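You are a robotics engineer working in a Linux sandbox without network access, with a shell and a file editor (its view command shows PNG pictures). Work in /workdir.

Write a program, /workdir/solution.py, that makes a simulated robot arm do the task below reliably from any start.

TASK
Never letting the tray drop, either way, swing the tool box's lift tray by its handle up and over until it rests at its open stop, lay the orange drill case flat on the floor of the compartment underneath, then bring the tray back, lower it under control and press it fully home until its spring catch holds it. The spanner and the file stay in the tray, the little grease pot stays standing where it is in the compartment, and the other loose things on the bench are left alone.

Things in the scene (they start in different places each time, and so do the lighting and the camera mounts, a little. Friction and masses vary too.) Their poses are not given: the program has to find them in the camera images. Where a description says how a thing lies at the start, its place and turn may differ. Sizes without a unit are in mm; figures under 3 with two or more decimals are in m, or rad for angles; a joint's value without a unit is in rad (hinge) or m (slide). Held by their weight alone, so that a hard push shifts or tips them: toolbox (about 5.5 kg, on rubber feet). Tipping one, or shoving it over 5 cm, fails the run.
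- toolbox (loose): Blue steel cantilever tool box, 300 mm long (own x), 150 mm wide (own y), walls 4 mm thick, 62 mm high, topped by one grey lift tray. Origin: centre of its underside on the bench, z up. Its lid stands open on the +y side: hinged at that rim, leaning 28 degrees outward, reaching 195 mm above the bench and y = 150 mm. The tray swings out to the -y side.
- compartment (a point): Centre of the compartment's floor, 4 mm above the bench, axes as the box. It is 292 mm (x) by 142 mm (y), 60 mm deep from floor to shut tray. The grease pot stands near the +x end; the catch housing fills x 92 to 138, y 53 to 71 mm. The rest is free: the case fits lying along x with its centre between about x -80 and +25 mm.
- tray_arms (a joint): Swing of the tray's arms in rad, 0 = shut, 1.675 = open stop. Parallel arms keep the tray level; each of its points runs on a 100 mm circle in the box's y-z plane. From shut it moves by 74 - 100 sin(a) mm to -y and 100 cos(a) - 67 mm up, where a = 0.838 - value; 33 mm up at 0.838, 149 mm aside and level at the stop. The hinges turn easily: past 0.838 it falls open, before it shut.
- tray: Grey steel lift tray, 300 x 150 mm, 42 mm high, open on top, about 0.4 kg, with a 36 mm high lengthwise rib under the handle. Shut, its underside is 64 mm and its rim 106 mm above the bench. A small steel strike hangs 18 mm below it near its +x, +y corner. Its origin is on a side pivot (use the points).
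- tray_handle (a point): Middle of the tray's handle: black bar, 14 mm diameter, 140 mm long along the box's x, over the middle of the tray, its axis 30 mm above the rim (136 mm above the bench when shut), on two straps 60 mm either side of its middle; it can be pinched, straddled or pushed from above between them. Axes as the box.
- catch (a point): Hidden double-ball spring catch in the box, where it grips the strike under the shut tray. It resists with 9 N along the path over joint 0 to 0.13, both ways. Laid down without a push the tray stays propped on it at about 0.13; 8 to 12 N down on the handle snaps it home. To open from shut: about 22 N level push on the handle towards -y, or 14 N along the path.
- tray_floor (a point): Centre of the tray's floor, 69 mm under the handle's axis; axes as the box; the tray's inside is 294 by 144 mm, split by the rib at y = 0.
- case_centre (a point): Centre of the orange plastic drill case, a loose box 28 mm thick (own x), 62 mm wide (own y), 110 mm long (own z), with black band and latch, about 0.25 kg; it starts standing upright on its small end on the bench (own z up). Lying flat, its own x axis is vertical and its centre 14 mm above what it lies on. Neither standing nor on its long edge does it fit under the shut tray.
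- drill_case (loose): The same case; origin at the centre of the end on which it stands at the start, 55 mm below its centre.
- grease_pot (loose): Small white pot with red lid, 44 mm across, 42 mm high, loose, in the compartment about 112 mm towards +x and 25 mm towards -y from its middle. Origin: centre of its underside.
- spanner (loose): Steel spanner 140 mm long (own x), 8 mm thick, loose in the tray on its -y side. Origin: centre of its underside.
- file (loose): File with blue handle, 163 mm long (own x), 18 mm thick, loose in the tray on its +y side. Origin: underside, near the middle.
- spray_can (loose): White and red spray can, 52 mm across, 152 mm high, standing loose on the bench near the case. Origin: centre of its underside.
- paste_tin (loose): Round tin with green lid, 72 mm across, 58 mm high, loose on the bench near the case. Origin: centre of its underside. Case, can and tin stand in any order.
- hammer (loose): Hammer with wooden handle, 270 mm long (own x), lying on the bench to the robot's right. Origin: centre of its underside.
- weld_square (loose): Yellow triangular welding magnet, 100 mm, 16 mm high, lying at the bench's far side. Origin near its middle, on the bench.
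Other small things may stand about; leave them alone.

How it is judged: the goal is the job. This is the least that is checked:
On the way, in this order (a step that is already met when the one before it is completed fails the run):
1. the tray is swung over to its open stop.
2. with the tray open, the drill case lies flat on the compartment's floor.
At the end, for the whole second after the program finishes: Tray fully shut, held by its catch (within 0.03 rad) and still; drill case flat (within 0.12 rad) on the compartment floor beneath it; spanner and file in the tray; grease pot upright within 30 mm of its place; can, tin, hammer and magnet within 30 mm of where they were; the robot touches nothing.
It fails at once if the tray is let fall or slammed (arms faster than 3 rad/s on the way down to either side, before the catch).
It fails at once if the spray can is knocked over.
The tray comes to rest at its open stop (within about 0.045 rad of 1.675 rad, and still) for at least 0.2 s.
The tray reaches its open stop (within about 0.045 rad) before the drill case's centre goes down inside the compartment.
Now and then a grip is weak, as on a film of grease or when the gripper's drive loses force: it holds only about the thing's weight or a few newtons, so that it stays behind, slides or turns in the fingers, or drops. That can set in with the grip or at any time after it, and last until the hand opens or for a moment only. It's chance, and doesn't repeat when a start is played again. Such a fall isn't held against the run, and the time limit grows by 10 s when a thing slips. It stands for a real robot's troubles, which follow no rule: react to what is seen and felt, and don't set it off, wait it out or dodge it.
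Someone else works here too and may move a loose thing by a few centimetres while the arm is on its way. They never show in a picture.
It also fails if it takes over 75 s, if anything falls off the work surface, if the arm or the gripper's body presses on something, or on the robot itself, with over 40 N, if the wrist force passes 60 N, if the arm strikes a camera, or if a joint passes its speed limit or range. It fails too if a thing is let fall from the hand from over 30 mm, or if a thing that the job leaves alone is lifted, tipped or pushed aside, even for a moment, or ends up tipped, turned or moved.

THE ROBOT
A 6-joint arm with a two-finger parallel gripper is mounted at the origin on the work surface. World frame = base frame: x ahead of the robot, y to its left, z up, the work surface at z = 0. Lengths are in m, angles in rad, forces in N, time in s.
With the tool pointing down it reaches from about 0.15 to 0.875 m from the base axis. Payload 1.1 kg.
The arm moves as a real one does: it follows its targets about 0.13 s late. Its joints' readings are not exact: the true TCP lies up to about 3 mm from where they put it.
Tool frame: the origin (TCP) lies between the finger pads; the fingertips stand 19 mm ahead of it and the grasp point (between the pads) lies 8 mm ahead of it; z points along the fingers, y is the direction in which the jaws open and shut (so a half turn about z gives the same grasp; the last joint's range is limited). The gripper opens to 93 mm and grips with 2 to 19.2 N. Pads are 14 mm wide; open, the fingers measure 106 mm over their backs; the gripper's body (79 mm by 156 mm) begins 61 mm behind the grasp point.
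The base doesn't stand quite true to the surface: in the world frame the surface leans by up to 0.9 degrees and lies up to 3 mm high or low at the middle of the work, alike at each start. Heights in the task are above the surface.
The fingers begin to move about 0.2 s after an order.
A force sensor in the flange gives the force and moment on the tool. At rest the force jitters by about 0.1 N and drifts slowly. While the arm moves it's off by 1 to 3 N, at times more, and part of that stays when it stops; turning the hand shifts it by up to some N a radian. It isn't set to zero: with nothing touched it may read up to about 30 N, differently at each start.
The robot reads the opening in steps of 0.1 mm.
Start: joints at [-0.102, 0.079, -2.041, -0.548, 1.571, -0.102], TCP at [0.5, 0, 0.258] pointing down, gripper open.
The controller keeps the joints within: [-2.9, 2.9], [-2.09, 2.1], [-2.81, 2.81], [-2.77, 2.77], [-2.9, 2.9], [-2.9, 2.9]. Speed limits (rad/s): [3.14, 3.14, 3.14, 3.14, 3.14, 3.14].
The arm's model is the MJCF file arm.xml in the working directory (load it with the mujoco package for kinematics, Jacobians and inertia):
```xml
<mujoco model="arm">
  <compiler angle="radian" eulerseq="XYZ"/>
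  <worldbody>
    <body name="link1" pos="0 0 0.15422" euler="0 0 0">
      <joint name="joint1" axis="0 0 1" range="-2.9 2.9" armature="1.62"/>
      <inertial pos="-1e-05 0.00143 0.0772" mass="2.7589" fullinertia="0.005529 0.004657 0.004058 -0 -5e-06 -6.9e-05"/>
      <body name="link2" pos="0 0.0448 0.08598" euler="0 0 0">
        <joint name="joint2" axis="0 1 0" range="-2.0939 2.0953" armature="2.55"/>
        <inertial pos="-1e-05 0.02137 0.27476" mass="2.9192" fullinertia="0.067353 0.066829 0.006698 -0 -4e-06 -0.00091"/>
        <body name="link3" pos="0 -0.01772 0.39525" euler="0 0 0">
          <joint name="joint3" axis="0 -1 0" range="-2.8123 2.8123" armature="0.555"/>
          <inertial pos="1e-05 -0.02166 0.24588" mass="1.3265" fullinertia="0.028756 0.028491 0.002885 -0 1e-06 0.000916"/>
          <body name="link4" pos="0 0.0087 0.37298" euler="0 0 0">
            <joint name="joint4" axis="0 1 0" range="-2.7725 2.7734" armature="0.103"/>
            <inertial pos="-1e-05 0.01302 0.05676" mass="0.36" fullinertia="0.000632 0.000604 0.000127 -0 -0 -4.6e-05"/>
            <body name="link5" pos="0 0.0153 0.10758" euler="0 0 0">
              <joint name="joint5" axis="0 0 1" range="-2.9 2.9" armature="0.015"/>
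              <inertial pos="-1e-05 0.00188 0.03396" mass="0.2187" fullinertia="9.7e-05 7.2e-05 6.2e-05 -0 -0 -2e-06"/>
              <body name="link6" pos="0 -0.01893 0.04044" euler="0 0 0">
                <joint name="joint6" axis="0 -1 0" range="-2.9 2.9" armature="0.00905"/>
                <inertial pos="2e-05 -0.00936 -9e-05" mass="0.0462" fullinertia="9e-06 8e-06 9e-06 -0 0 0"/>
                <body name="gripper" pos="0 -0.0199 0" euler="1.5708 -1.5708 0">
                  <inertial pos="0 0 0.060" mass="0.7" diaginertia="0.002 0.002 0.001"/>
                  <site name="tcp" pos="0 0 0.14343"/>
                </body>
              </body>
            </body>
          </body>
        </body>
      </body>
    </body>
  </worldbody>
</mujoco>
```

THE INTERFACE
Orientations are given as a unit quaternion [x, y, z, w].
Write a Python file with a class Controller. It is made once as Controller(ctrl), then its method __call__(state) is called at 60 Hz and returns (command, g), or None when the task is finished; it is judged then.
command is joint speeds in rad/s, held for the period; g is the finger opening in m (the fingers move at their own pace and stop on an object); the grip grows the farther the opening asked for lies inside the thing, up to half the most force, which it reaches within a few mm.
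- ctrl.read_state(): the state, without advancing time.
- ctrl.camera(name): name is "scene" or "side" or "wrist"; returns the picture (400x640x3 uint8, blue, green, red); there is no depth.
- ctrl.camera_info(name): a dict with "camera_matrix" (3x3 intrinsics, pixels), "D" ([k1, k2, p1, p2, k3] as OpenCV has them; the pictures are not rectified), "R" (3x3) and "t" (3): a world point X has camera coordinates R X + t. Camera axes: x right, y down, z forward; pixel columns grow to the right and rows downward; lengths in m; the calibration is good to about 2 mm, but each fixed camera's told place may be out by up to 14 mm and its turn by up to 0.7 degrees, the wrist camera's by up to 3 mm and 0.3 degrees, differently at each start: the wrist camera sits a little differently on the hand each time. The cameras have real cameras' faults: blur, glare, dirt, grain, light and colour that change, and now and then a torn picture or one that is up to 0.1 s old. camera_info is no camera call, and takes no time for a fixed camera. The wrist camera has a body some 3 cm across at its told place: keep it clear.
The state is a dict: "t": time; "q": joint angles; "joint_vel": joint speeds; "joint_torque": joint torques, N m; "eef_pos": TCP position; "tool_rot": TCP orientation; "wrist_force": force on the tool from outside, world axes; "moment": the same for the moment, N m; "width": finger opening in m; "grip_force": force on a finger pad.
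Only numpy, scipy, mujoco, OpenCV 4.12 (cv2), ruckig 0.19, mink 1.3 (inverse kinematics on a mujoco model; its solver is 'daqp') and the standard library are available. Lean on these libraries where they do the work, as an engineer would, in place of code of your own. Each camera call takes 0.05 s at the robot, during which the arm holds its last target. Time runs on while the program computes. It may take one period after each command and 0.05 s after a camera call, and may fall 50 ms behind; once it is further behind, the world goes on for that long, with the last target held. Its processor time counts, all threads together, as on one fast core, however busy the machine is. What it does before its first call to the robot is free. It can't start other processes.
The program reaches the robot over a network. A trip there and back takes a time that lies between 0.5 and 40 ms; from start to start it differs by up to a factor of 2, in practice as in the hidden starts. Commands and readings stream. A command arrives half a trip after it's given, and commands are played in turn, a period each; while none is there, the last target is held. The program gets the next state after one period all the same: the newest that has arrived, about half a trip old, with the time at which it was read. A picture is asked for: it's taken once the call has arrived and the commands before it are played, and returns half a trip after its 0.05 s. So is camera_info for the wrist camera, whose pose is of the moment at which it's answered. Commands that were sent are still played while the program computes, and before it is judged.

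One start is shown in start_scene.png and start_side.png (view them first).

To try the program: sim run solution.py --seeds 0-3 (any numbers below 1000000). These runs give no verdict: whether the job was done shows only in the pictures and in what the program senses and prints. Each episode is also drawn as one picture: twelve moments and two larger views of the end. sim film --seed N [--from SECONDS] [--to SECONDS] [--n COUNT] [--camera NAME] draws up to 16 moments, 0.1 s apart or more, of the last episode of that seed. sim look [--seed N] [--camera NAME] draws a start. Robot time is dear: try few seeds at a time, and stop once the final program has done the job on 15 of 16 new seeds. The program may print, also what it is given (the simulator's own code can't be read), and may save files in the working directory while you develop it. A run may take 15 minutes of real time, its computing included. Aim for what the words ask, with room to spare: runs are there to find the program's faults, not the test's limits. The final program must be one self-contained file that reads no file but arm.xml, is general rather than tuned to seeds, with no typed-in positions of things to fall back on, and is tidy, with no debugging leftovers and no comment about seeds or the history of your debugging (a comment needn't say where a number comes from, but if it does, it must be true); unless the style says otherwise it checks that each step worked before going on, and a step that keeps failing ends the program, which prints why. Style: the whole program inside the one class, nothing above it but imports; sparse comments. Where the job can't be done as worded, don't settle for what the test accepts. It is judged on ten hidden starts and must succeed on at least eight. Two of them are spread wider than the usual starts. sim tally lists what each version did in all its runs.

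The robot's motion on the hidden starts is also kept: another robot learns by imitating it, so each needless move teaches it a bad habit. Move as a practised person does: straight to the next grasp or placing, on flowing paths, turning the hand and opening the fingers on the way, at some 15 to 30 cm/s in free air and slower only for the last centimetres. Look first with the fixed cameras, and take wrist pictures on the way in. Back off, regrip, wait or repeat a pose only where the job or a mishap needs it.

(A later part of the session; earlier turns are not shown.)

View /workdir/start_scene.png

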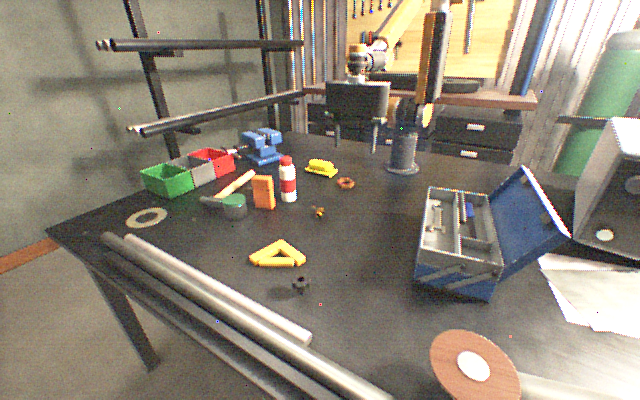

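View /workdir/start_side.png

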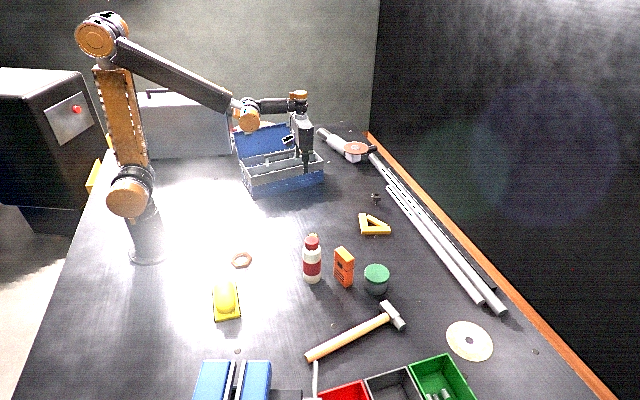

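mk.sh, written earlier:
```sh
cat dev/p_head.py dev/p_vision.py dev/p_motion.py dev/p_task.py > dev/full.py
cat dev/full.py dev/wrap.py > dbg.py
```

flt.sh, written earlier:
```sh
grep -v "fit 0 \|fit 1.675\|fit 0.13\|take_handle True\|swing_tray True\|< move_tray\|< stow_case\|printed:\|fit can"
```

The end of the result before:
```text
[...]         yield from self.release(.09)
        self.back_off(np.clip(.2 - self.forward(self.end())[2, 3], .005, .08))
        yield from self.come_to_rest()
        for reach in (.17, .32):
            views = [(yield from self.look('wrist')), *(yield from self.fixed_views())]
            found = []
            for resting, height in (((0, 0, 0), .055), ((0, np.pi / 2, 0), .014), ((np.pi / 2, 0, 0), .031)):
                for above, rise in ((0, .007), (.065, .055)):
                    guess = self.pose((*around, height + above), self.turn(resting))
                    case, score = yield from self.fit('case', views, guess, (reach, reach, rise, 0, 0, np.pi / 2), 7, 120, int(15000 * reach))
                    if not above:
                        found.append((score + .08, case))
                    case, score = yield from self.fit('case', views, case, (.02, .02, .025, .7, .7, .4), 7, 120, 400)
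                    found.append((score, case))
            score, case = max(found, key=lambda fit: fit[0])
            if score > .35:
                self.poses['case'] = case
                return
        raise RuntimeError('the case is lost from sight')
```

```bash
cd /workdir && cat dev/p_head.py dev/p_task.py; cat dev/mk.sh dev/flt.sh dev/wrap.py
```

```bash
cd /workdir && cat dev/p_vision.py
```

```bash
cd /workdir && cat dev/p_motion.py
```

```text
import itertools
import time
from collections import deque
from types import SimpleNamespace

import cv2
import mujoco
import numpy as np
from scipy.interpolate import BSpline, CubicHermiteSpline, make_interp_spline
from scipy.spatial.transform import Rotation


class Controller:
    DT = 1 / 60
    PROPPED, OPEN_STOP = .13, 1.675
    CASE = np.array([.014, .031, .055])
    DOWN = np.diag([1., -1., -1.])
    UP = np.array([0., 0., 1.])
    LIMITS = np.array([[-2.8, -2., -2.74, -2.69, .3, -2.82], [2.8, 2., -.35, 2.69, 2.8, 2.82]])
    THINGS = 'box', 'tray', 'can', 'tin', 'case'
    SMOOTH = np.convolve(np.ones(13), np.ones(7)) / 91
    # Hue, half width of the hue band (degrees) and least chroma.
    COLOURS = {'blue': (218, 30, .17), 'orange': (24, 19, .22), 'red': (356, 13, .2), 'green': (145, 35, .1)}

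    def __init__(self, ctrl):
        cv2.setNumThreads(1)
        self.ctrl = ctrl
        self.rng = np.random.default_rng(0)
        self.build_model()
        self.shapes = {'case': self.case_shape(),
                       'can': self.upright_shape([(.026, .032, .086, 'red'), (.018, .128, .152, 'red')], .026, .11),
                       'tin': self.upright_shape([(.036, .05, .058, 'green')], .036, .058)}
        self.shapes.update({value: self.box_shape(value) for value in (0, self.PROPPED, self.OPEN_STOP)})
        self.poses = {}
        self.lenses = {}
        self.tray = 0
        self.grip = .093
        self.leaving = np.zeros(3)
        self.unloading_until = 0
        self.state = None
        self.forces = deque(maxlen=30)
        self.program = self.main()

    def __call__(self, state):
        if self.state is None:
            self.sent = state['q'].copy()
            self.halt(self.sent)
        self.state = state
        self.forces.append(state['wrist_force'])
        try:
            deadline = time.process_time() + .011
            while next(self.program) == 'busy' and time.process_time() < deadline:
                pass
        except StopIteration:
            return None
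        except RuntimeError as reason:
            print('Stopped:', reason)
            return None
        return self.step(), self.grip

    # ---- geometry

    @staticmethod
    def pose(p=(0, 0, 0), R=None):
        T = np.eye(4)
        T[:3, 3] = p
        if R is not None:
            T[:3, :3] = R
        return T

    @staticmethod
    def turn(vector):
        return cv2.Rodrigues(np.asarray(vector, float))[0]

    @staticmethod
    def rotvec(R):
        quat, vector = np.zeros(4), np.zeros(3)
        mujoco.mju_mat2Quat(quat, R.ravel())
        mujoco.mju_quat2Vel(vector, quat, 1)
        return vector

    def swing(self, value):
        a, a0 = self.OPEN_STOP / 2 - value, self.OPEN_STOP / 2
        return .1 * np.array([0, np.sin(a) - np.sin(a0), np.cos(a) - np.cos(a0)])

    def lid_pose(self):
        return self.pose((0, .079, .062), self.turn([-np.radians(28), 0, 0]))

    def build_model(self):
        """The arm with rough hulls and the things around it, for kinematics and clearances."""
        spec = mujoco.MjSpec.from_file('arm.xml')
        kind = mujoco.mjtGeom
        finger, hand, wrist, forearm, held = 1, 2, 4, 8, 16
        roles = {}

        def add(body, name, shape, size, pos=(0, 0, 0), member=0, meets=0, room=0., **more):
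            # Group 1 hides nothing from the cameras.
            group = int(name in ('camera', 'load', 'case', 'bench', 'clutter'))
            body.add_geom(name=name, type=shape, size=np.resize(size, 3), pos=pos, group=group, mass=1e-3, **more)
            roles[name] = member, meets, room

        gripper, tcp = spec.body('gripper'), spec.site('tcp').pos
        add(gripper, 'body', kind.mjGEOM_BOX, (.04, .078, .041), tcp + (-.017, 0, -.094), hand)
        add(gripper, 'camera', kind.mjGEOM_SPHERE, .022, tcp + (.071, .02, -.123), hand, room=.004)
        add(gripper, 'flange', kind.mjGEOM_CAPSULE, (.027, .03), tcp + (0, 0, -.175), hand)
        for side in (-1, 1):
            jaw = gripper.add_body(pos=tcp)
            jaw.add_joint(type=mujoco.mjtJoint.mjJNT_SLIDE, axis=(0, side, 0))
            add(jaw, f'pad{side}', kind.mjGEOM_BOX, (.007, .0035, .02), (0, side * .0035, -.001), finger)
            add(jaw, f'stem{side}', kind.mjGEOM_BOX, (.011, .004, .017), (0, side * .004, -.038), finger)
        everything = finger | hand | wrist | forearm | held
        for name, link, radius, ends, member, meets in (
                ('column', 'link1', .05, (0, 0, -.15, 0, 0, .08), 0, everything - forearm),
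                ('shoulder', 'link2', .05, (0, -.08, 0, 0, .03, 0), 0, everything - forearm),
                ('upper arm', 'link2', .04, (0, .025, 0, 0, .025, .39), 0, everything - forearm),
                ('forearm', 'link3', .033, (0, -.02, 0, 0, -.02, .34), forearm, hand),
                ('knuckle', 'link4', .032, (0, -.025, 0, 0, .025, 0), wrist, 0),
                ('tube', 'link4', .024, (0, .015, 0, 0, .015, .12), wrist, 0)):
            add(spec.body(link), name, kind.mjGEOM_CAPSULE, radius, member=member, meets=meets, room=.005, fromto=ends)
        add(spec.worldbody, 'bench', kind.mjGEOM_PLANE, 1, (0, 0, -.008), meets=finger)
        add(spec.worldbody, 'clutter', kind.mjGEOM_PLANE, 1, (0, 0, .035), meets=hand | wrist | forearm)
        things = {name: spec.worldbody.add_body(name=name, mocap=True) for name in self.THINGS}
        lid = self.lid_pose()
        for name, half, centre in (('front', (.15, .002, .031), (0, -.073, .031)), ('back', (.15, .002, .031), (0, .073, .031)),
                                   ('left', (.005, .075, .031), (-.151, 0, .031)), ('right', (.005, .075, .031), (.151, 0, .031)),
                                   ('catch', (.023, .009, .029), (.115, .062, .033))):
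            add(things['box'], name, kind.mjGEOM_BOX, half, centre, meets=everything)
        for name, half, centre in (('lid', (.15, .002, .075), (0, 0, .075)), ('brim', (.15, .01, .012), (0, -.008, .138)),
                                   ('left cheek', (.002, .009, .075), (-.149, -.008, .075)),
                                   ('right cheek', (.002, .009, .075), (.149, -.008, .075))):
            add(things['box'], name, kind.mjGEOM_BOX, half, (lid @ (*centre, 1))[:3], meets=everything,
                quat=Rotation.from_matrix(lid[:3, :3]).as_quat(scalar_first=True))
        add(things['box'], 'pot', kind.mjGEOM_CYLINDER, (.022, .021), (.112, -.025, .025), meets=everything, room=.008)
        for name, half, centre in (('base', (.15, .075, .0015), (0, 0, .0655)), ('rib', (.15, .002, .02), (0, 0, .085)),
                                   ('near side', (.15, .0015, .021), (0, -.0735, .085)), ('far side', (.15, .0015, .021), (0, .0735, .085)),
                                   ('left end', (.005, .075, .021), (-.152, 0, .085)), ('right end', (.005, .075, .021), (.152, 0, .085)),
                                   ('handle', (.07, .007, .02), (0, 0, .123))):
            add(things['tray'], name, kind.mjGEOM_BOX, half, centre, meets=everything)
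        add(things['can'], 'can', kind.mjGEOM_CYLINDER, (.026, .076), (0, 0, .076), meets=everything, room=.01)
        add(things['tin'], 'tin', kind.mjGEOM_CYLINDER, (.036, .029), (0, 0, .029), meets=everything, room=.005)
        add(things['case'], 'case', kind.mjGEOM_BOX, self.CASE, meets=hand | wrist | forearm, room=-.006)
        add(gripper, 'load', kind.mjGEOM_BOX, self.CASE, tcp + (0, 0, .01), member=held)
        self.model = spec.compile()
        self.model.geom('load').sameframe = 0
        self.data = mujoco.MjData(self.model)
        member, meets, room = zip(*(roles[self.model.geom(i).name] for i in range(self.model.ngeom)))
        self.pairs = np.argwhere(np.bitwise_and.outer(member, meets))
        self.allowance = np.take(room, self.pairs).sum(1)

    # ---- the job

    def main(self):
        yield from self.survey()
        self.grip = .06
        views = yield from self.move_tray(self.OPEN_STOP)
        yield from self.find_things(views)
        yield from self.stow_case()
        yield from self.move_tray(0, poised=True)

    def fixed_views(self):
        return [(yield from self.look('scene')), (yield from self.look('side'))]

    def survey(self):
        for name in ('scene', 'side', 'wrist'):
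            self.add_lens(name, self.ctrl.camera_info(name))
        wrist = self.lenses['wrist']
        wrist.mount = np.linalg.inv(self.forward(self.ctrl.read_state()['q'])) @ wrist.mount
        for _ in range(3):
            views = yield from self.fixed_views()
            box, score = yield from self.fit(0, views, self.pose((.52, .17, 0)), (.22, .3, 0, 0, 0, .8), count=120, first=1500)
            if score > 1:
                break
        else:
            raise RuntimeError('the tool box was not found')
        view = yield from self.look('wrist')
        near, score = yield from self.fit(0, [view], box, (.012, .03, .007, 0, 0, .05), first=500, axes=box[:3, :3])
        self.poses['box'] = box = near if score > .4 else box
        case, _ = yield from self.fit('case', views, self.pose((.52, -.25, self.CASE[2])), (.27, .32, 0, 0, 0, np.pi / 2), 6, 150, 4000)
        self.poses['case'] = yield from self.case_yaw(views, case)
        for name in ('can', 'tin'):
            guess = self.pose((case[0, 3] / 2 + .26, case[1, 3] / 2 - .14, 0))
            self.poses[name], _ = yield from self.fit(name, views, guess, (.24, .22, 0, 0, 0, 0), 5, 150, 4000)

    # ---- the tray

    def handle_grasp(self):
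        return self.poses['box'] @ self.pose(self.swing(self.tray) + (-.01, 0, .129), self.DOWN)

    def move_tray(self, goal, poised=False):
        for _ in range(5):
            poised = poised or (yield from self.approach_handle())
            arrived = poised and (yield from self.take_handle()) and (yield from self.swing_tray(goal))
            poised = False
            if arrived and goal:
                self.grip = .07
                yield
                views = yield from self.fixed_views()
                yield from self.release(.07)
                self.back_off(.05)
                yield from self.find_tray(views, (0, self.OPEN_STOP))
            else:
                yield from self.release(.06)
                self.back_off(.085)
                yield from self.come_to_rest()
                views = yield from self.fixed_views()
                close = yield from self.look('wrist')
                if not arrived:
                    yield from self.find_box([close, *views], (0, self.OPEN_STOP))
                yield from self.find_tray([close, *views], (0, self.PROPPED, self.OPEN_STOP))
            if self.tray == goal and (arrived or goal):
                return views
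        raise RuntimeError('the tray would not go to its ' + ('open stop' if goal else 'catch'))

    def find_box(self, views, values):
        fits = []
        for value in values:
            fits.append((yield from self.fit(value, views, self.poses['box'], (.06, .06, 0, 0, 0, .25), count=120, first=600)))
        box = max(fits, key=lambda fit: fit[1])[0]
        if np.linalg.norm((box - self.poses['box'])[:3, 3]) > .015:
            self.poses['box'] = box

    def find_tray(self, views, values):
        scores = dict.fromkeys(values, 0)
        for value, view in itertools.product(values, views):
            span = (.004, .003, .003, 0, 0, .01) if view.name == 'wrist' else (.025, .025, 0, 0, 0, 0)
            scores[value] += (yield from self.fit(value, [view], self.poses['box'], span, 3, 30, 60))[1] * (3 if view.name == 'wrist' else 1)
        self.tray = max(scores, key=scores.get)

    def close_in(self, grasp):
        self.path.clear()
        if np.linalg.norm((np.linalg.inv(grasp) @ self.forward(self.lead))[:2, 3]) > .009:
            self.line(grasp @ self.pose((0, 0, -.045)), .12)
        self.line(grasp, .11, .07)

    def approach_handle(self):
        grasp = self.handle_grasp()
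        above, hover = (self.pose(height * self.UP) @ grasp for height in (.085, .045))
        yield from self.arc(self.reach(above), self.UP, self.grip)
        self.line(hover, .08)
        if not (yield from self.travel(above, .012)):
            return None
        self.grip = .06
        for _ in range(2):
            view = yield from self.look('wrist')
            box, score = yield from self.fit(self.tray, [view], self.poses['box'], (.025, .012, .005, 0, 0, .03), 6, 120, 300)
            if score > .4:
                self.poses['box'] = box
                break
            yield from self.find_box([view, *(yield from self.fixed_views())], (self.tray,))
        self.close_in(self.handle_grasp())
        return view

    def take_handle(self):
        if not (yield from self.travel(self.handle_grasp(), .008)):
            return False
        self.grip = 0.
        yield from self.pause(.15)
        self.tare = self.force(8)
        across = self.poses['box'][:3, 1]
        until = self.state['t'] + 2
        while self.state['t'] < until and self.state['width'] > .009:
            yield
            if self.state['grip_force'] > 1:
                if self.state['width'] < .0155:
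                    self.shift(across * ((self.hand() - self.forward(self.lead))[:3, 3] @ across))
                    return True
                self.shift(across * np.clip((self.force() - self.tare) @ across, -8, 8) * .0015 * self.DT)
        return False

    def swing_tray(self, goal):
        start = self.tray
        box = self.poses['box']
        box[:3, 3] += box[:3, 1] * ((self.hand() - self.handle_grasp())[:3, 3] @ box[:3, 1])
        base = self.pose(-box[:3, :3] @ self.swing(start)) @ self.forward(self.lead)
        middle = self.OPEN_STOP / 2

        def value(q):
            aside = (self.forward(q) - base)[:3, 3] @ box[:3, 1]
            return middle - np.arcsin(np.clip(aside / .1 + np.sin(middle), -1, 1))

        def head_for(end, begin):
            values = np.linspace(begin, end + (.035 if end else -.08), 36)[1:]
            speeds = np.interp(values, [0, .16, .45, 1.3, 1.62, 1.675], [.025, .045, .16, .16, .035, .018])
            if end < begin:
                speeds[values > middle] = .15
            else:
                speeds[values < middle] = np.interp(values[values < middle], [.1, .6], [.055, .16])
            # The arm's lag cuts the curve short, the more so the faster it goes.
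            poses = [self.pose(box[:3, :3] @ (self.swing(v) + .05 * s * s * self.radial(v))) @ base for v, s in zip(values, speeds)]
            path = self.trace(self.lead, poses, speeds)
            if path is None:
                raise RuntimeError("the tray's path is out of reach")
            self.path = deque(path)

        end, stopped = goal, False
        head_for(end, start)
        while self.moving():
            yield
            now, width = value(self.state['q']), self.state['width']
            force = box[:3, :3].T @ (self.force(4) - self.tare)
            outward = self.radial(now)
            resistance = force @ np.cross([1, 0, 0], outward) * (-1 if end else 1)
< truncated lines 303-400 >
...axes, (-1, 1), np.radians(leans), rises, gaps):
            option = abs(case[2, axis]) < .65 and self.rate_grasp(axis, sign * case[:3, axis], lean, rise, gap)
            if option and option.room > -.002:
                options.append(option)
            yield 'busy'
        return options

    def plan_grasp(self):
        """The best grasp from which the case can go straight into the compartment, or None."""
        best = None
        for rises, gaps in (((0,), (.013,)), ((0, .015), (.013, .007))):
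            options = yield from self.grasps((1,), range(-60, 61, 10), rises, gaps)
            for option in options:
                option.bound = option.cost + max(0, 1.3 - option.upright) + .35
            for option in sorted(options, key=lambda option: option.bound):
                if best and option.bound > best.cost:
                    break
                option.laying = self.plan_laying(option.load, option.qs[0])
                yield 'busy'
                if option.laying and option.laying.room > .002:
                    option.cost += option.laying.cost
                    if best is None or option.cost < best.cost:
                        best = option
            if best and best.cost < 2:
                break
        return best

    def free_spots(self, views):
        """Bare places on the bench near where the case first stood, the roomiest first."""
        steps = np.arange(-.16, .161, .02)
        spots = self.home + np.array(list(itertools.product(steps, steps, [0])))
        local = (spots - self.poses['box'][:3, 3]) @ self.poses['box'][:3, :3]
        gaps = [np.linalg.norm(np.maximum(abs(local[:, :2] - (0, -.04)) - (.155, .185), 0), axis=1)]
        gaps += [np.linalg.norm((spots - self.poses[name][:3, 3])[:, :2], axis=1) - radius for name, radius in (('can', .04), ('tin', .02))]
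        cost = 25 * np.maximum(.09 - np.array(gaps), 0).sum(0) + 2 * np.linalg.norm(spots - self.home, axis=1)
        patch = np.array(list(itertools.product(np.linspace(-.04, .04, 9), np.linspace(-.05, .05, 9), [-self.CASE[2]])))
        for view, weight in zip(views, (3, 6)):
            P = view.K @ np.linalg.inv(view.camera)[:3]
            pixels = ((spots[:, None] + patch) @ P[:, :3].T + P[:, 3]).astype(np.float32)
            busy = .5 * np.linalg.norm(view.edges[0, False], axis=2) + np.clip(4 * cv2.blur(view.chroma, (3, 3)) - .8, 0, 1)
            cost += weight * cv2.remap(busy, pixels[..., 0] / pixels[..., 2], pixels[..., 1] / pixels[..., 2], cv2.INTER_LINEAR, borderValue=1).mean(1)
        return spots[np.argsort(cost)[:6]]

    def plan_move_aside(self):
        """A grasp and a hand pose that stand the case up on a free spot, or None."""
        spots = self.free_spots((yield from self.fixed_views()))
        options = yield from self.grasps((0, 1), range(-45, 46, 15), (0, .02, .04), (.009,))
        best = None
        on_bench = self.poses['case'][2, 3] < .04 and not self.inside(self.poses['case'])
        # Held across its thickness with the hand too steep to stand it up, it can still be stood on its long edge.
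        options = [o for o in options if o.upright < .9 or (o.style[0] == 0 and not on_bench)]
        for option in sorted(options, key=lambda o: o.cost + (o.upright >= .9))[:8]:
            up = 2 if option.upright < .9 else 1
            rest = self.turn([(2 - up) * np.pi / 2 + np.pi * (option.load[2, up] > 0), 0, 0])
            for (rank, spot), yaw in itertools.product(enumerate(spots), (0, np.pi)):
                goal = self.pose((*spot[:2], self.CASE[up]), self.turn((yaw + (2 - up) * np.pi / 2) * self.UP) @ rest)
                q = self.inverse(goal @ np.linalg.inv(option.load))
                if q is not None:
                    room = self.clearance([q], option.width, option.load)
                    cost = option.cost + 2 - up + 60 * max(0, .02 - room) + .1 * rank + .15 * abs(q - option.qs[0]).max()
                    if room > .005 and (best is None or cost < best[0]):
                        best = cost, option, goal
                yield 'busy'
        return best and best[1:]

    def stow_case(self):
        self.home = self.poses['case'][:3, 3]
        stowed = moved = False
        for _ in range(7):
            if not stowed:
                plan, goal = (yield from self.plan_grasp()), None
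                if plan is None or (plan.cost > 3.2 and not moved):
                    plan, goal = (yield from self.plan_move_aside()) or (plan, None)
                if plan is None:
                    raise RuntimeError('there is no room to grasp the case')
                outcome = yield from self.pick(plan)
                if outcome == 'changed':
                    continue
                laid = outcome == 'held' and (yield from self.put_down(goal, min(plan.width, .08)))
                if laid and goal is not None:
                    moved = True
                    continue
            if stowed or laid:
                view = yield from self.approach_handle()
                if view and (stowed or (yield from self.lies_flat(view))):
                    return
                self.path.clear()
            yield from self.find_case()
            stowed = self.stowed(self.poses['case'])
        raise RuntimeError('the case could not be laid in the compartment')

    def lies_flat(self, view):
        flat, score = yield from self.fit('case', [view], self.poses['case'], (.025, .025, .004, 0, 0, .3), 5, 80, 250)
        _, tilted = yield from self.fit('case', [view], flat, (.02, .02, .025, .6, .6, .3), 5, 100, 300)
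        return score > max(.08, .7 * tilted)

    def inside(self, case):
        return (abs((np.linalg.inv(self.poses['box']) @ case)[:2, 3]) < (.13, .06)).all()

    def stowed(self, case):
        return self.inside(case) and abs(case[2, 0]) > np.cos(.2) and case[2, 3] - self.poses['box'][2, 3] < .03

    def pick(self, plan):
        """Returns 'held', 'changed' if the wrist camera calls for a new plan, or 'missed'."""
        self.grip = plan.width
        yield from self.arc(plan.qs[2], -plan.grasp[:3, 2], plan.width)
        self.line(self.forward(plan.qs[1]), .08)
        if not (yield from self.travel(self.forward(plan.qs[2]), .008)):
            return 'missed'
        view = yield from self.look('wrist')
        expected = self.poses['case']
        tilt = 0 if abs(expected[2, :3]).max() > .995 else .3
        case, score = yield from self.fit('case', [view], expected, (.06, .06, .01 + .04 * tilt, tilt, tilt, .7), 8, 150, 1200)
        if score < .15:
            self.path.clear()
            return 'missed'
        self.poses['case'] = case
        for name in ('can', 'tin'):
            found, score = yield from self.fit(name, [view], self.poses[name], (.05, .05, 0, 0, 0, 0), 4, 60, 150)
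            if score > .12:
                self.poses[name] = found
        update = self.rate_grasp(*plan.style)
        change = np.linalg.inv(expected) @ case
        if not update or update.room < min(plan.room, .008) - .004 or np.linalg.norm(change[:3, 3]) > .05 or np.trace(change) < 3.85:
            self.path.clear()
            self.leaving = -plan.grasp[:3, 2]
            return 'changed'
        self.close_in(update.grasp)
        if not (yield from self.travel(update.grasp, .008)):
            return 'missed'
        size = 2 * self.CASE[plan.style[0]]
        self.grip = size - .02
        until = self.state['t'] + .8
        while self.state['t'] < until and not (self.state['grip_force'] > 5 and self.state['width'] < size + .006):
            yield
        self.held_width = self.state['width']
        self.load = np.linalg.inv(self.hand()) @ case
        self.load[1, 3] = 0
        return 'held' if -.005 < self.held_width - size < .008 else 'missed'

    def carry(self, goal):
        """Lift the case and bring it in above goal, a hand pose."""
        self.back_off(.02, self.UP, .07)
        self.leaving = (self.UP - self.hand()[:3, 2]) / 2
        entry = self.pose(.07 * self.UP) @ goal
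        yield from self.arc(self.reach(entry), self.UP, self.held_width, self.load, .14)
        self.line(self.pose(.03 * self.UP) @ goal, .09)
        return (yield from self.travel(entry, .025, True))

    def press_down(self, poses, width):
        """Go through the poses and on down until the case rests firmly at the height expected, then let go."""
        near, final = self.pose(.006 * self.UP) @ poses[0], poses[-1]
        self.path.clear()
        self.line(near, .12, .06)
        for T, speed in zip(poses, np.linspace(.04, .07, len(poses))[::-1]):
            self.line(T, speed)
        self.line(self.pose(-.014 * self.UP) @ final, .02)
        if not (yield from self.travel(near, .012, True)):
            return False
        tare, height = self.force(8), 1
        while self.moving() and self.holding():
            yield
            push, height = self.force() - tare, self.hand()[2, 3] - final[2, 3]
            if push[2] > (6 if height < .008 else 16) or np.linalg.norm(push) > 25:
                break
        self.halt()
        if height > .014 or not self.holding():
            return False
        yield from self.release(width)
        self.back_off(.06)
        return True

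    def check_load(self):
        """See whether the case has slid or turned in the fingers."""
        view = yield from self.look('wrist')
        hand = self.forward(view.q)
        held, score = yield from self.fit('case', [view], hand @ self.load, (.005, .003, .005, 0, .1, 0), 4, 80, None, hand[:3, :3], 4)
        moved, better = yield from self.fit('case', [view], held, (.05, .001, .05, 0, 1.5, 0), 6, 120, 900, hand[:3, :3], 4)
        if better > score + .1:
            self.load = np.linalg.inv(hand) @ moved

    def put_down(self, goal, width):
        """Stand the held case at goal or, without one, lay it in the compartment. False if it is lost on the way."""
        for _ in range(3):
            plan = goal is None and self.plan_laying(self.load, self.lead)
            if plan is None or (plan and plan.room < -.004):
                raise RuntimeError('the case cannot be laid down as it is held')
            if (yield from self.carry(plan.poses[0] if plan else goal @ np.linalg.inv(self.load))):
                before = self.load
                yield from self.check_load()
                if not plan or self.load is before:
                    if (yield from self.press_down(plan.poses if plan else [goal @ np.linalg.inv(self.load)], width)):
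                        across = self.pose((-.03, 0, .018), np.array([[0, 1, 0], [0, 0, 1], [1, 0, 0]]))
                        self.poses['case'] = self.poses['box'] @ across if plan else goal
                        return True
            self.path.clear()
            if not self.holding():
                return False
            self.back_off(.03, self.UP)
            yield from self.come_to_rest()
            yield from self.check_load()
        raise RuntimeError('the case could not be put down')

    def find_case(self):
        around = self.hand()[:2, 3]
        yield from self.release(.09)
        self.back_off(np.clip(.2 - self.forward(self.end())[2, 3], .005, .08))
        yield from self.come_to_rest()
        for reach in (.17, .32):
            views = [(yield from self.look('wrist')), *(yield from self.fixed_views())]
            found = []
            for resting, height in (((0, 0, 0), .055), ((0, np.pi / 2, 0), .014), ((np.pi / 2, 0, 0), .031)):
                for above, rise in ((0, .007), (.065, .055)):
                    guess = self.pose((*around, height + above), self.turn(resting))
                    case, score = yield from self.fit('case', views, guess, (reach, reach, rise, 0, 0, np.pi / 2), 7, 120, int(15000 * reach))
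                    if not above:
                        found.append((score + .08, case))
                    case, score = yield from self.fit('case', views, case, (.02, .02, .025, .7, .7, .4), 7, 120, 400)
                    found.append((score, case))
            score, case = max(found, key=lambda fit: fit[0])
            if score > .35:
                self.poses['case'] = case
                return
        raise RuntimeError('the case is lost from sight')
cat dev/p_head.py dev/p_vision.py dev/p_motion.py dev/p_task.py > dev/full.py
cat dev/full.py dev/wrap.py > dbg.py
grep -v "fit 0 \|fit 1.675\|fit 0.13\|take_handle True\|swing_tray True\|< move_tray\|< stow_case\|printed:\|fit can"


import pickle, time, os
Base = Controller
class Controller(Base):
    def __init__(s, ctrl):
        k = len([f for f in os.listdir('logs')])
        while True:
            try:
                s.f = open(f'logs/{k:03d}.pkl', 'xb'); break
            except FileExistsError: k += 1
        print('LOG', k)
        s.maxdt = 0
        super().__init__(ctrl)
    def note(s, *a):
        print(f"{s.state['t']:.2f}", *[np.round(x, 4) if isinstance(x, (np.ndarray, float)) else x for x in a])
    def __call__(s, st):
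        t = time.process_time()
        r = super().__call__(st)
        if r is not None and FAULT:
            r = (r[0], FAULT(s, st, r[1]))
        pickle.dump(('st', st, s.sent, s.grip, s.poses.get('box'), time.process_time() - t), s.f); s.f.flush()
        return r
    def develop(s, name, image, camera):
        s.nv = getattr(s, 'nv', -1) + 1; k = s.nv
        pickle.dump(('im', k, name, image, camera, s.state['t'], s.ctrl.camera_info('scene' if name == 'wrist' else name), s.state['width']), s.f)
        v = yield from super().develop(name, image, camera)
        v.k = k
        return v
    def look(s, name):
        v = yield from super().look(name)
        pickle.dump(('view', v.k, v.q, v.width, dict(s.poses), s.tray), s.f)
        return v
    def fit(s, name, views, guess, span, *a, **k):
        T, sc = yield from super().fit(name, views, guess, span, *a, **k)
        pickle.dump(('fit', name, [(v.k, v.camera) for v in views], T, sc, guess, span), s.f)
        if VERBOSE and s.state['t']>1 and (name=='case' or views[0].name=='wrist') and name!='tin' and not (name=='case' and len(views)==3 and sc<.3): print(f"{s.state['t']:.2f} fit {name} {[v.name + str(v.k) for v in views]} p={np.round(T[:3,3]*1e3).astype(int)} rv={np.round(np.degrees(s.rotvec(T[:3,:3])),1)} d={np.round((T[:3,3]-guess[:3,3])*1e3).astype(int)} s={sc:.2f}")
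        return T, sc
def traced(name):
    f = getattr(Base, name)
    def g(s, *a, **k):
        if name == 'pick': p = a[0]; s.note('plan', p.style[0], p.grasp[:3, 2], p.style[3:], p.room, p.cost, getattr(getattr(p, 'laying', 0), 'pitch', 0))
        r = yield from f(s, *a, **k)
        s.note('<', name, r if isinstance(r, (bool, float, str, np.bool_)) else '')
        return r
    setattr(Controller, name, g)
for n in 'lies_flat take_handle swing_tray pick put_down find_case plan_move_aside set_down move_tray stow_case'.split():
    if hasattr(Base, n): traced(n)
VERBOSE = True
FAULT = None
```

```text
    # ---- vision: shapes are samples on faces and edges, scored against colour and edge maps

    def shape(self, cuboids, step, lines=(), frame=None):
        faces, edges = [], []
        eye = np.eye(3)

        def spaced(half, pitch):
            n = max(1, round(2 * half / pitch))
            return ((np.arange(n) + .5) * 2 / n - 1) * half, 2 * half / n

        for centre, half, colour in cuboids:
            for i, j, k in ((0, 1, 2), (1, 2, 0), (2, 0, 1)):
                (us, du), (vs, dv) = spaced(half[j], step * 1.6), spaced(half[k], step * 1.6)
                for s, u, v in itertools.product((-1, 1), us, vs) if colour else ():
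                    faces.append([centre + s * half[i] * eye[i] + u * eye[j] + v * eye[k], s * eye[i] * du * dv])
                ws, dw = spaced(half[i], step)
                for s, t, w in itertools.product((-1, 1), (-1, 1), ws):
                    point = centre + w * eye[i] + s * half[j] * eye[j] + t * half[k] * eye[k]
                    edges.append([point, eye[i] * dw, s * eye[j], t * eye[k]])
        for centre, axis, half in lines:
            ws, dw = spaced(half, step)
            edges += [[centre + w * eye[axis], eye[axis] * dw, eye[2], eye[2]] for w in ws]
        faces, edges = np.reshape(faces, (-1, 2, 3)), np.array(edges)
        for samples in (faces, edges) if frame is not None else ():
            samples[:] = samples @ frame[:3, :3].T
            samples[:, 0] += frame[:3, 3]
        return SimpleNamespace(faces=faces, edges=edges, colour=cuboids[0][2])

    def box_shape(self, value):
        shift = self.swing(value)
        lines = [(shift + (0, s * y, z), 0, half) for s in (-1, 1)
                 for y, z, half in ((.072, .106, .147), (.0015, .103, .147), (.007, .136, .07))]
        lines += [(shift + (s * x, 0, z), 1, half) for s in (-1, 1) for x, z, half in ((.147, .106, .072), (.07, .14, .007))]
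        lines += [(shift + (x, .037, .1), 1, .034) for x in (.059, .062)]
        box = self.shape([((0, 0, .031), (.15, .075, .031), 'blue'), (shift + (0, 0, .085), (.15, .075, .021), None)], .016, lines)
        lid = self.shape([((0, -.008, .075), (.15, .008, .075), 'blue')], .016, frame=self.lid_pose())
        faces, edges = np.vstack([box.faces, lid.faces]), np.vstack([box.edges, lid.edges[lid.edges[:, 0, 2] > .09]])
        # The few crosswise edges alone tell where the box is along its length, so they count double.
        edges[edges[:, 1, 0] == 0, 1] *= 2
        point, normal = faces[:, 0], faces[:, 1]
        hidden = (normal[:, 2] < 0) & (point[:, 2] < .01) | (normal[:, 2] > 0) & (abs(point[:, 2] - .085) < .025)
        return SimpleNamespace(faces=faces[~hidden], edges=edges, colour='blue')

    def case_shape(self):
        case = self.shape([((0, 0, 0), self.CASE, 'orange')], .006)
        edges = case.edges[abs((case.edges[:, 0] * np.sign(case.edges[:, 1])).sum(1)) < np.sign(case.edges[:, 1]) @ self.CASE - .004]
        band = [[(x, y, .0168), (0, .006, 0), (np.sign(x), 0, 0), (np.sign(x), 0, 0)] for x in (-.014, .014) for y in np.arange(-4, 5) * .006]
        edges = np.vstack([edges, band])
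        edges[edges[:, 1, 2] == 0, 1] *= 1.6
        return SimpleNamespace(faces=case.faces * [[.97], [1]], edges=edges, colour='orange')

    def upright_shape(self, bands, radius, height):
        faces, edges = [], []
        for angle in np.arange(12) * np.pi / 6:
            out = np.array([np.cos(angle), np.sin(angle), 0])
            along = np.cross(self.UP, out) * np.pi / 6
            for r, low, high, colour in bands:
                for z in low + (high - low) * np.array([1, 3, 5]) / 6:
                    faces.append([r * out + z * self.UP, out * r * np.pi / 6 * (high - low) / 3])
                edges.append([r * out + low * self.UP, r * along, out, out])
                edges.append([r * out + high * self.UP, r * along, out, self.UP if high >= height else out])
            edges.append([radius * out, radius * along, out, out])
            edges += [[radius * out + k * height * self.UP, .1 * height * self.UP, out, out] for k in (.3, .7)]
            faces += [[k * r * out + high * self.UP, self.UP * np.pi * r * r / 24] for k in (.5, .87)]
        return SimpleNamespace(faces=np.array(faces), edges=np.array(edges), colour=colour)

    def develop(self, name, image, camera):
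        lens = self.lenses[name]
        image = cv2.remap(image, *lens.maps, cv2.INTER_LINEAR, borderMode=cv2.BORDER_REPLICATE).astype(np.float32)
        soft = cv2.GaussianBlur(image, (0, 0), 1.3 if name == 'scene' else .9)
        grain = float(np.median(abs(image[::5, ::5] - soft[::5, ::5])))
        yield 'busy'
        gx, gy = (cv2.Sobel(soft, -1, *order, scale=1 / 8) for order in ((1, 0), (0, 1)))
        xx, yy, xy = (cv2.transform(a * b, np.ones((1, 3))) for a, b in ((gx, gx), (gy, gy), (gx, gy)))
        energy = xx + yy
        energy = .7 * cv2.dilate(energy, np.ones((5, 5))) + 10 * float(np.median(energy[::5, ::5])) + 6
        edges = cv2.merge([(xx - yy) / energy, 2 * xy / energy])
        yield 'busy'
        blue, green, red = cv2.split(soft)
        value = cv2.max(cv2.max(blue, green), red)
        unclipped = np.clip((250 - cv2.min(cv2.min(blue, green), red)) / 30, .2, 1)
        value += .15 * float(np.median(value[::5, ::5])) + 4 + 8 * grain
        opponent = []
        for channel in (red - (green + blue) / 2, (green - blue) * .866):
            coarse = np.clip(channel[4::8, 4::8] + 128.5, 103, 153).astype(np.uint8)
            cast = cv2.medianBlur(coarse, 61 if name == 'wrist' else 11).astype(np.float32) - 128
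            opponent.append((channel - cv2.resize(cast, channel.shape[::-1])) / value)
        chroma, hue = cv2.cartToPolar(*opponent, angleInDegrees=True)
        yield 'busy'
        return SimpleNamespace(name=name, camera=camera, K=lens.K, edges={(0, False): edges}, colours={},
                               chroma=chroma, hue=(hue / 2).astype(np.uint8), unclipped=unclipped)

    def colour_map(self, view, colour):
        if colour not in view.colours:
            hue, band, least = self.COLOURS[colour]
            off = (np.arange(256) * 2 + 1 - hue + 180) % 360 - 180
            table = np.clip((band - abs(off)) / 8 + .5, 0, 1)
            if colour == 'orange':
                table[(off > 0) & (off < 38) & (table < .45)] = .45
            match = cv2.LUT(view.hue, table.astype(np.float32)) * np.clip(view.chroma / least - .5, 0, 1)
            if view.name != 'wrist' and colour in ('red', 'green'):
                match *= np.clip(2 - 4 * cv2.blur(match, (45, 45)), 0, 1)
            view.colours[colour] = cv2.blur(match - .4 * view.unclipped, (3, 3))
        return view.colours[colour]

    def edge_map(self, view, colour, blur):
        level, orange = int(np.clip(np.log2(max(blur, 1)), 0, 3)) + 1, colour == 'orange'
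        if (0, orange) not in view.edges:
            near = .3 + .7 * np.clip(2 * cv2.dilate(self.colour_map(view, colour), np.ones((7, 7))) + .6, 0, 1)
            view.edges[0, orange] = view.edges[0, False] * cv2.merge([near, near])
        if (level, orange) not in view.edges:
            size = (2 ** level + 1,) * 2
            edges = cv2.blur(view.edges[0, orange], size)
            view.edges[level, orange] = cv2.blur(edges, size) if level > 1 else edges
        return view.edges[level, orange]

    def unhidden(self, name, view, pose):
        """The samples of a shape at this pose that nothing else hides from the camera."""
        shape = self.shapes[name]
        if isinstance(name, str):
            self.arrange(view.width, self.tray, **{name: None})
        else:
            self.arrange(view.width, name, box=pose)
        self.forward(view.q)
        eye = view.camera[:3, 3]
        rays = np.vstack([shape.faces[:, 0], shape.edges[:, 0]]) @ pose[:3, :3].T + pose[:3, 3] - eye
        lengths = np.linalg.norm(rays, axis=1)
        hits, distances = np.zeros(len(rays), np.int32), np.zeros(len(rays))
        groups = np.array([1, 0, 0, 0, 0, 0], np.uint8)
        mujoco.mj_multiRay(self.model, self.data, eye.copy(), (rays / lengths[:, None]).ravel(), groups, True, -1,
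                           hits, distances, None, len(rays), 3.)
        clear = (hits < 0) | (distances > lengths - .012)
        clear[[0, -1]] = True
        faces, edges = shape.faces[clear[:len(shape.faces)]], shape.edges[clear[len(shape.faces):]]
        if name == 'case':
            self.round_edges(edges, (eye - pose[:3, 3]) @ pose[:3, :3])
        return SimpleNamespace(faces=faces, edges=edges, colour=shape.colour)

    @staticmethod
    def round_edges(edges, eye, radius=.004):
        point, tangent, left, right = edges.transpose(1, 0, 2)
        sight, corner = eye - point, (left * right).sum(1, keepdims=True) == 0
        outline = (sight * left).sum(1, keepdims=True) * (sight * right).sum(1, keepdims=True) < 0
        normal = np.where(outline, np.cross(tangent, sight), left + right)
        normal *= np.sign((normal * (left + right)).sum(1, keepdims=True)) / np.linalg.norm(normal, axis=1, keepdims=True)
        point += corner * radius * (normal - left - right)

    def score(self, shape, view, poses, distance, blur, fill=1.):
        """How well the picture bears out each pose, roughly in metres of matched outline."""
        local = np.linalg.inv(view.camera) @ poses
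        eye = -np.einsum('hji,hj->hi', local[:, :3, :3], local[:, :3, 3]).astype(np.float32)
        P = (view.K @ local[:, :3]).astype(np.float32)
        scale = view.K[0, 0] / distance

        def image(vectors):
            return (P[:, :, :3].reshape(-1, 3) @ vectors.T).reshape(len(P), 3, -1)

        def project(points):
            out = image(points) + P[:, :, 3:]
            depth = np.maximum(out[:, 2], .02)
            return out[:, 0] / depth, out[:, 1] / depth, depth

        def facing(points, normals):
            return eye @ normals.T - (points * normals).sum(1)

        points, normals = shape.faces.astype(np.float32).transpose(1, 0, 2)
        u, v, depth = project(points)
        area = np.maximum(facing(points, normals), 0) / (depth * depth * depth)
        filled = (area * cv2.remap(self.colour_map(view, shape.colour), u, v, cv2.INTER_LINEAR)).sum(1) * distance ** 2
        points, tangents, left, right = shape.edges.astype(np.float32).transpose(1, 0, 2)
        (u, v, depth), d = project(points), image(tangents)
        du, dv = (d[:, 0] - u * d[:, 2]) / depth, (d[:, 1] - v * d[:, 2]) / depth
        found = cv2.remap(self.edge_map(view, shape.colour, blur * scale), u, v, cv2.INTER_LINEAR)
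        aligned = (found[..., 0] * (dv * dv - du * du) - found[..., 1] * 2 * du * dv) / np.sqrt(du * du + dv * dv + 1e-9)
        a, b = facing(points, left) / depth, facing(points, right) / depth
        # An inner edge beside a face seen edge-on would count the outline twice.
        inner = np.where(abs((left * right).sum(1)) < .5, np.clip(2.5 * np.minimum(a, b) - .35, 0, .8), 1)
        weight = np.where(a * b < 0, 1, inner * (a > 0))
        return fill * filled / .025 + (aligned * weight).sum(1) / scale

    def fit(self, name, views, guess, span, rounds=7, count=200, first=None, axes=np.eye(3), fill=1.):
        """The best pose within guess +- span (shift, then turn, along axes), and its score."""
        shape, span = self.shapes[name], np.array(span, float)
        batch = max(20, 70000 // (len(shape.faces) + 2 * len(shape.edges)))
        offsets = self.rng.uniform(-1, 1, (first or count, 6)) * span
        offsets[0] = 0
        metres = np.repeat([1, np.linalg.norm(shape.edges[:, 0].std(0))], 3)
        extents = 2 * (span * metres)[span > 0]
        spacing = (extents.prod() / len(offsets)) ** (1 / len(extents))
        distances = [np.linalg.norm((view.camera - guess)[:3, 3]) for view in views]
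        best = guess
        for reach in np.geomspace(max(spacing, .002), .0005, rounds):
            poses = np.tile(guess, (len(offsets), 1, 1))
            poses[:, :3, 3] += offsets[:, :3] @ axes.T
            poses[:, :3, :3] = Rotation.from_rotvec(offsets[:, 3:] @ axes.T).as_matrix() @ guess[:3, :3]
            scores = np.zeros(len(poses))
            for view, distance in zip(views, distances):
                seen = shape if best is guess and span[0] > .03 else self.unhidden(name, view, best)
                for i in range(0, len(poses), batch):
                    scores[i:i + batch] += self.score(seen, view, poses[i:i + batch], distance, .6 * reach, fill)
                    yield 'busy'
            order = np.argsort(-scores)[:max(3, count // 12)]
            best = poses[order[0]]
            parents = offsets[order][self.rng.integers(len(order), size=(3, count))]
            mixed = parents[0] + .6 * (parents[1] - parents[2]) * self.rng.random((count, 1))
            offsets = np.vstack([offsets[order], mixed + .5 * reach / metres * self.rng.normal(size=(count, 6))])[:count]
            offsets = np.clip(offsets, -span, span)
        return best, scores[order[0]]

    def case_yaw(self, views, case):
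        """The standing case's pose with its yaw refined; each camera may place it a little differently."""
        yaws, steps = np.radians(np.arange(-90, 90, 5)), np.linspace(-.012, .012, 7)
        poses = np.tile(case, (len(yaws), len(steps) ** 2, 1, 1))
        poses[..., :3, :3] = Rotation.from_rotvec(np.outer(yaws, self.UP)).as_matrix()[:, None]
        poses[..., :2, 3] += list(itertools.product(steps, steps))
        total = np.zeros(len(yaws))
        for view, part in itertools.product(views, np.split(np.arange(len(yaws)), 4)):
            distance = np.linalg.norm((view.camera - case)[:3, 3])
            scores = self.score(self.shapes['case'], view, poses[part].reshape(-1, 4, 4), distance, 0, .3)
            total[part] += scores.reshape(len(part), -1).max(1)
            yield 'busy'
        return self.pose(case[:3, 3], poses[total.argmax(), 0, :3, :3])

    def add_lens(self, name, info):
        K = info['camera_matrix']
        self.lenses[name] = SimpleNamespace(K=K, maps=cv2.initUndistortRectifyMap(K, info['D'], None, K, (640, 400), cv2.CV_16SC2),
                                            mount=np.linalg.inv(self.pose(info['t'], info['R'])))

    @staticmethod
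    def torn(image):
        slope = cv2.Sobel(cv2.blur(image[..., 1].astype(np.float32), (3, 1)), -1, 1, 0, ksize=1)
        upper, lower = slope[:-3] + slope[1:-2], slope[2:-1] + slope[3:]
        mismatch = abs(upper - lower).mean(1, keepdims=True) + .01
        row = np.argmax(mismatch / cv2.blur(mismatch, (1, 15)))
        shifted = min(abs(np.roll(upper[row], by) - lower[row]).mean() for by in range(-40, 41) if abs(by) > 1)
        return shifted < .65 * mismatch[row, 0]

    def look(self, name):
        for _ in range(3):
            before = self.ctrl.read_state()
            image = self.ctrl.camera(name)
            after = self.ctrl.read_state()
            if not self.torn(image):
                break
            yield
        span = max(after['t'] - before['t'], .05)
        motion = CubicHermiteSpline([0, span], [before['q'], after['q']], [before['joint_vel'], after['joint_vel']])
        q, mount = motion(span - .05), self.lenses[name].mount
        view = yield from self.develop(name, image, self.forward(q) @ mount if name == 'wrist' else mount)
        view.q, view.width = q, after['width']
        return view
```

```text
    # ---- kinematics and motion: paths are lists of (joints, seconds), played through a smoothing filter

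    def forward(self, q):
        self.data.qpos[:6] = q
        mujoco.mj_kinematics(self.model, self.data)
        return self.pose(self.data.site_xpos[0], self.data.site_xmat[0].reshape(3, 3))

    def jacobian(self):
        J = np.zeros((6, self.model.nv))
        mujoco.mj_comPos(self.model, self.data)
        mujoco.mj_jacSite(self.model, self.data, J[:3], J[3:], 0)
        return J[:, :6]

    def inverse(self, T, q=None, exact=True):
        """Joints for a tool pose, or None. Without a seed: elbow up, last joint within its range."""
        fresh = q is None
        if fresh:
            azimuth = np.arctan2(T[1, 3], T[0, 3])
            level = self.turn(np.cross(T[:3, 2], -self.UP)) @ T[:3, 0]
            q = np.array([azimuth - .1, .3, -2., -.7, 1.57, azimuth - np.arctan2(level[1], level[0])])
        for _ in range(20):
            now = self.forward(q)
            error = np.concatenate([T[:3, 3] - now[:3, 3], self.rotvec(T[:3, :3] @ now[:3, :3].T)])
            if abs(error).max() < 1e-4:
                if fresh:
                    q[5] = (q[5] + np.pi) % (2 * np.pi) - np.pi
                allowed = np.clip(q, *self.LIMITS)
                return None if exact and (allowed != q).any() else allowed
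            J = self.jacobian()
            change = np.linalg.solve(J.T @ J + 1e-6 * np.eye(6), J.T @ error)
            q = q + change / max(1, abs(change).max() / .5)
        return None

    def arrange(self, width, tray, **changes):
        poses = {name: T for name, T in {**self.poses, **changes}.items() if T is not None}
        poses['tray'] = poses['box'] @ self.pose(self.swing(tray))
        for i, name in enumerate(self.THINGS):
            T = poses.get(name, self.pose((0, 0, -1)))
            self.data.mocap_pos[i] = T[:3, 3]
            mujoco.mju_mat2Quat(self.data.mocap_quat[i], T[:3, :3].ravel())
        self.data.qpos[6:] = width / 2

    def clearance(self, qs, width, load=None):
        """The least room, less each thing's own allowance, over some joint positions."""
        model, data = self.model, self.data
        self.arrange(width, self.tray, case=self.poses['case'] if load is None else None)
        geom = model.geom('load')
        if load is not None:
            geom.pos = model.site_pos[0] + load[:3, 3]
            mujoco.mju_mat2Quat(geom.quat, load[:3, :3].ravel())
        mover, fixed = self.pairs.T
        wanted = (mover != geom.id) | (load is not None)
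        least = .025
        for q in qs:
            data.qpos[:6] = q
            mujoco.mj_kinematics(model, data)
            local = np.einsum('pji,pj->pi', data.geom_xmat[fixed].reshape(-1, 3, 3), data.geom_xpos[mover] - data.geom_xpos[fixed])
            outside = np.maximum(abs(local - model.geom_aabb[fixed, :3]) - model.geom_aabb[fixed, 3:], 0)
            bound = np.linalg.norm(outside, axis=1) - model.geom_rbound[mover] - self.allowance
            for i in np.flatnonzero(wanted & (bound < least)):
                # A distance of exactly zero means that the query did not converge.
                gap = mujoco.mj_geomDistance(model, data, mover[i], fixed[i], .05, None) or .05
                least = min(least, gap - self.allowance[i])
        return least

    def trace(self, q, poses, speeds, seeds=None):
        path, last = [], self.forward(q)
        for i, (T, speed) in enumerate(zip(poses, np.broadcast_to(speeds, len(poses)))):
            new = self.inverse(T, q if seeds is None else seeds[i], False)
            if new is None:
                return None
            seconds = max(np.linalg.norm(T[:3, 3] - last[:3, 3]) / speed, abs(new - q).max() / 1.9,
                          np.linalg.norm(self.rotvec(T[:3, :3] @ last[:3, :3].T)) / 1.7, 1e-4)
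            path.append((new, seconds))
            q, last = new, T
        return path

    def line(self, T, speed, end_speed=None):
        q = self.end()
        start = self.forward(q)
        shift, spin = T[:3, 3] - start[:3, 3], self.rotvec(T[:3, :3] @ start[:3, :3].T)
        us = np.linspace(0, 1, 3 + int(np.linalg.norm(shift) / .015))[1:]
        poses = [self.pose(start[:3, 3] + u * shift, self.turn(u * spin) @ start[:3, :3]) for u in us]
        path = self.trace(q, poses, np.linspace(speed, end_speed or speed, len(us)))
        if path is None:
            raise RuntimeError('a pose is out of reach')
        self.path.extend(path)

    def arc(self, goal, arrive, width, load=None, end_speed=.12):
        """Extend the path to goal by the lowest clear curve that comes in against the direction arrive."""
        q = self.end()
        a, b = self.forward(q)[:3, 3], self.forward(goal)[:3, 3]
        length = np.linalg.norm(b - a)
        c, d = a + self.leaving * min(.05, .3 * length), b + arrive * min(.04, .3 * length)
        at_start, at_goal = (self.clearance([stop], width, load) - .002 for stop in (q, goal))
        best, best_room = None, -np.inf
        for lift, delay in ((None, .08), *itertools.product((.015, .035, .055, .08, .11, .15), (.1, .3))):
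            knots = [a, c, d, b]
            if lift:
                top = max(c[2], d[2]) + lift
                knots[2:2] = [(*(c + u * (d - c))[:2], top) for u in (.04, .3, .7, .96)]
            curve = BSpline(np.r_[[0] * 3, np.linspace(0, 1, len(knots) - 2), [1] * 3], knots, 3)(np.linspace(0, 1, 80))
            gone = np.r_[0, np.cumsum(np.linalg.norm(np.diff(curve, axis=0), axis=1) + 1e-9)]
            us = np.linspace(0, 1, 8 + int(gone[-1] / .035))[1:]
            points, left = make_interp_spline(gone / gone[-1], curve, 1)(us), gone[-1] * (1 - us)
            turned = np.clip((us - delay) / (.92 - delay), 0, 1)[:, None]
            seeds = q + (goal - q) * (turned + turned * turned * (3 - 2 * turned)) / 2
            poses = [self.pose(point, self.forward(seed)[:3, :3]) for point, seed in zip(points, seeds)]
            path = self.trace(q, poses, np.minimum(.28, end_speed + 1.5 * left), seeds)
            yield 'busy'
            if path is None:
                continue
            wanted = np.minimum(at_start + .08 * gone[-1] * us, at_goal + .08 * left).clip(max=.018)
            room = 1
            for (stop, _), gap in zip(path, wanted):
                room = min(room, self.clearance([stop], width, load) - gap)
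                if room < best_room:
                    break
            if room > best_room + .001:
                best, best_room = path, room
            if best_room > -.002:
                break
        if best_room < -.016:
            raise RuntimeError('there is no clear path')
        self.path.extend(best)
        self.leaving = np.zeros(3)

    def halt(self, q=None):
        self.lead = (self.state['q'] if q is None else q).copy()
        self.path = deque()
        self.trail = deque([self.lead] * len(self.SMOOTH), maxlen=len(self.SMOOTH))

    def end(self):
        return self.path[-1][0] if self.path else self.lead

    def reach(self, T):
        q = self.inverse(T)
        if q is None:
            raise RuntimeError('a pose is out of reach')
        return q

    def shift(self, vector):
        self.forward(self.sent)
        change = np.linalg.solve(self.jacobian(), np.concatenate([vector, np.zeros(3)]))
        self.lead = self.lead + change
        self.path = deque((q + change, seconds) for q, seconds in self.path)
        self.trail = deque((q + change for q in self.trail), maxlen=len(self.SMOOTH))

    def step(self):
        left = self.DT
        while self.path and left > 0:
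            q, seconds = self.path.popleft()
            used = min(left, seconds)
            self.lead = self.lead + (q - self.lead) * used / seconds
            left -= used
            if used < seconds:
                self.path.appendleft((q, seconds - used))
        self.trail.append(self.lead)
        speed = (self.SMOOTH @ np.array(self.trail) - self.sent) / self.DT
        speed /= max(1, abs(speed).max() / 2.4)
        self.sent = self.sent + speed * self.DT
        return speed

    def moving(self):
        return bool(self.path) or abs(self.lead - self.sent).max() > 1e-4 or abs(self.state['joint_vel']).max() > .04

    def hand(self):
        return self.forward(self.state['q'])

    def holding(self):
        return self.grip < self.held_width and self.state['width'] > self.held_width - .01

    def force(self, count=3):
        return np.mean(list(self.forces)[-count:], axis=0)

    def pause(self, seconds):
        until = self.state['t'] + seconds
        while self.state['t'] < until:
            yield

    def travel(self, goal, within, loaded=False):
        """Wait until the hand is near goal or the path ends. Stops and returns False on a bump or a loss."""
        while self.moving() and np.linalg.norm(self.hand()[:3, 3] - goal[:3, 3]) > within:
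            jolt = np.linalg.norm(self.force() - np.median(self.forces, axis=0))
            if jolt > 12 and self.state['t'] > self.unloading_until:
                self.halt()
                return False
            if loaded and not self.holding():
                self.path.clear()
                return False
            yield
        return True

    def back_off(self, distance, direction=None, speed=.14):
        start = self.forward(self.end())
        self.leaving = -start[:3, 2] if direction is None else direction
        self.line(self.pose(distance * self.leaving) @ start, speed, 1.5 * speed)

    def release(self, width):
        self.grip = width
        least, until = min(width - .003, self.state['width'] + .007), self.state['t'] + .8
        while self.state['width'] < least and self.state['t'] < until:
            yield
        self.unloading_until = self.state['t'] + .7

    def come_to_rest(self):
        until = self.state['t'] + 3
        while self.moving() and self.state['t'] < until:
            yield
```

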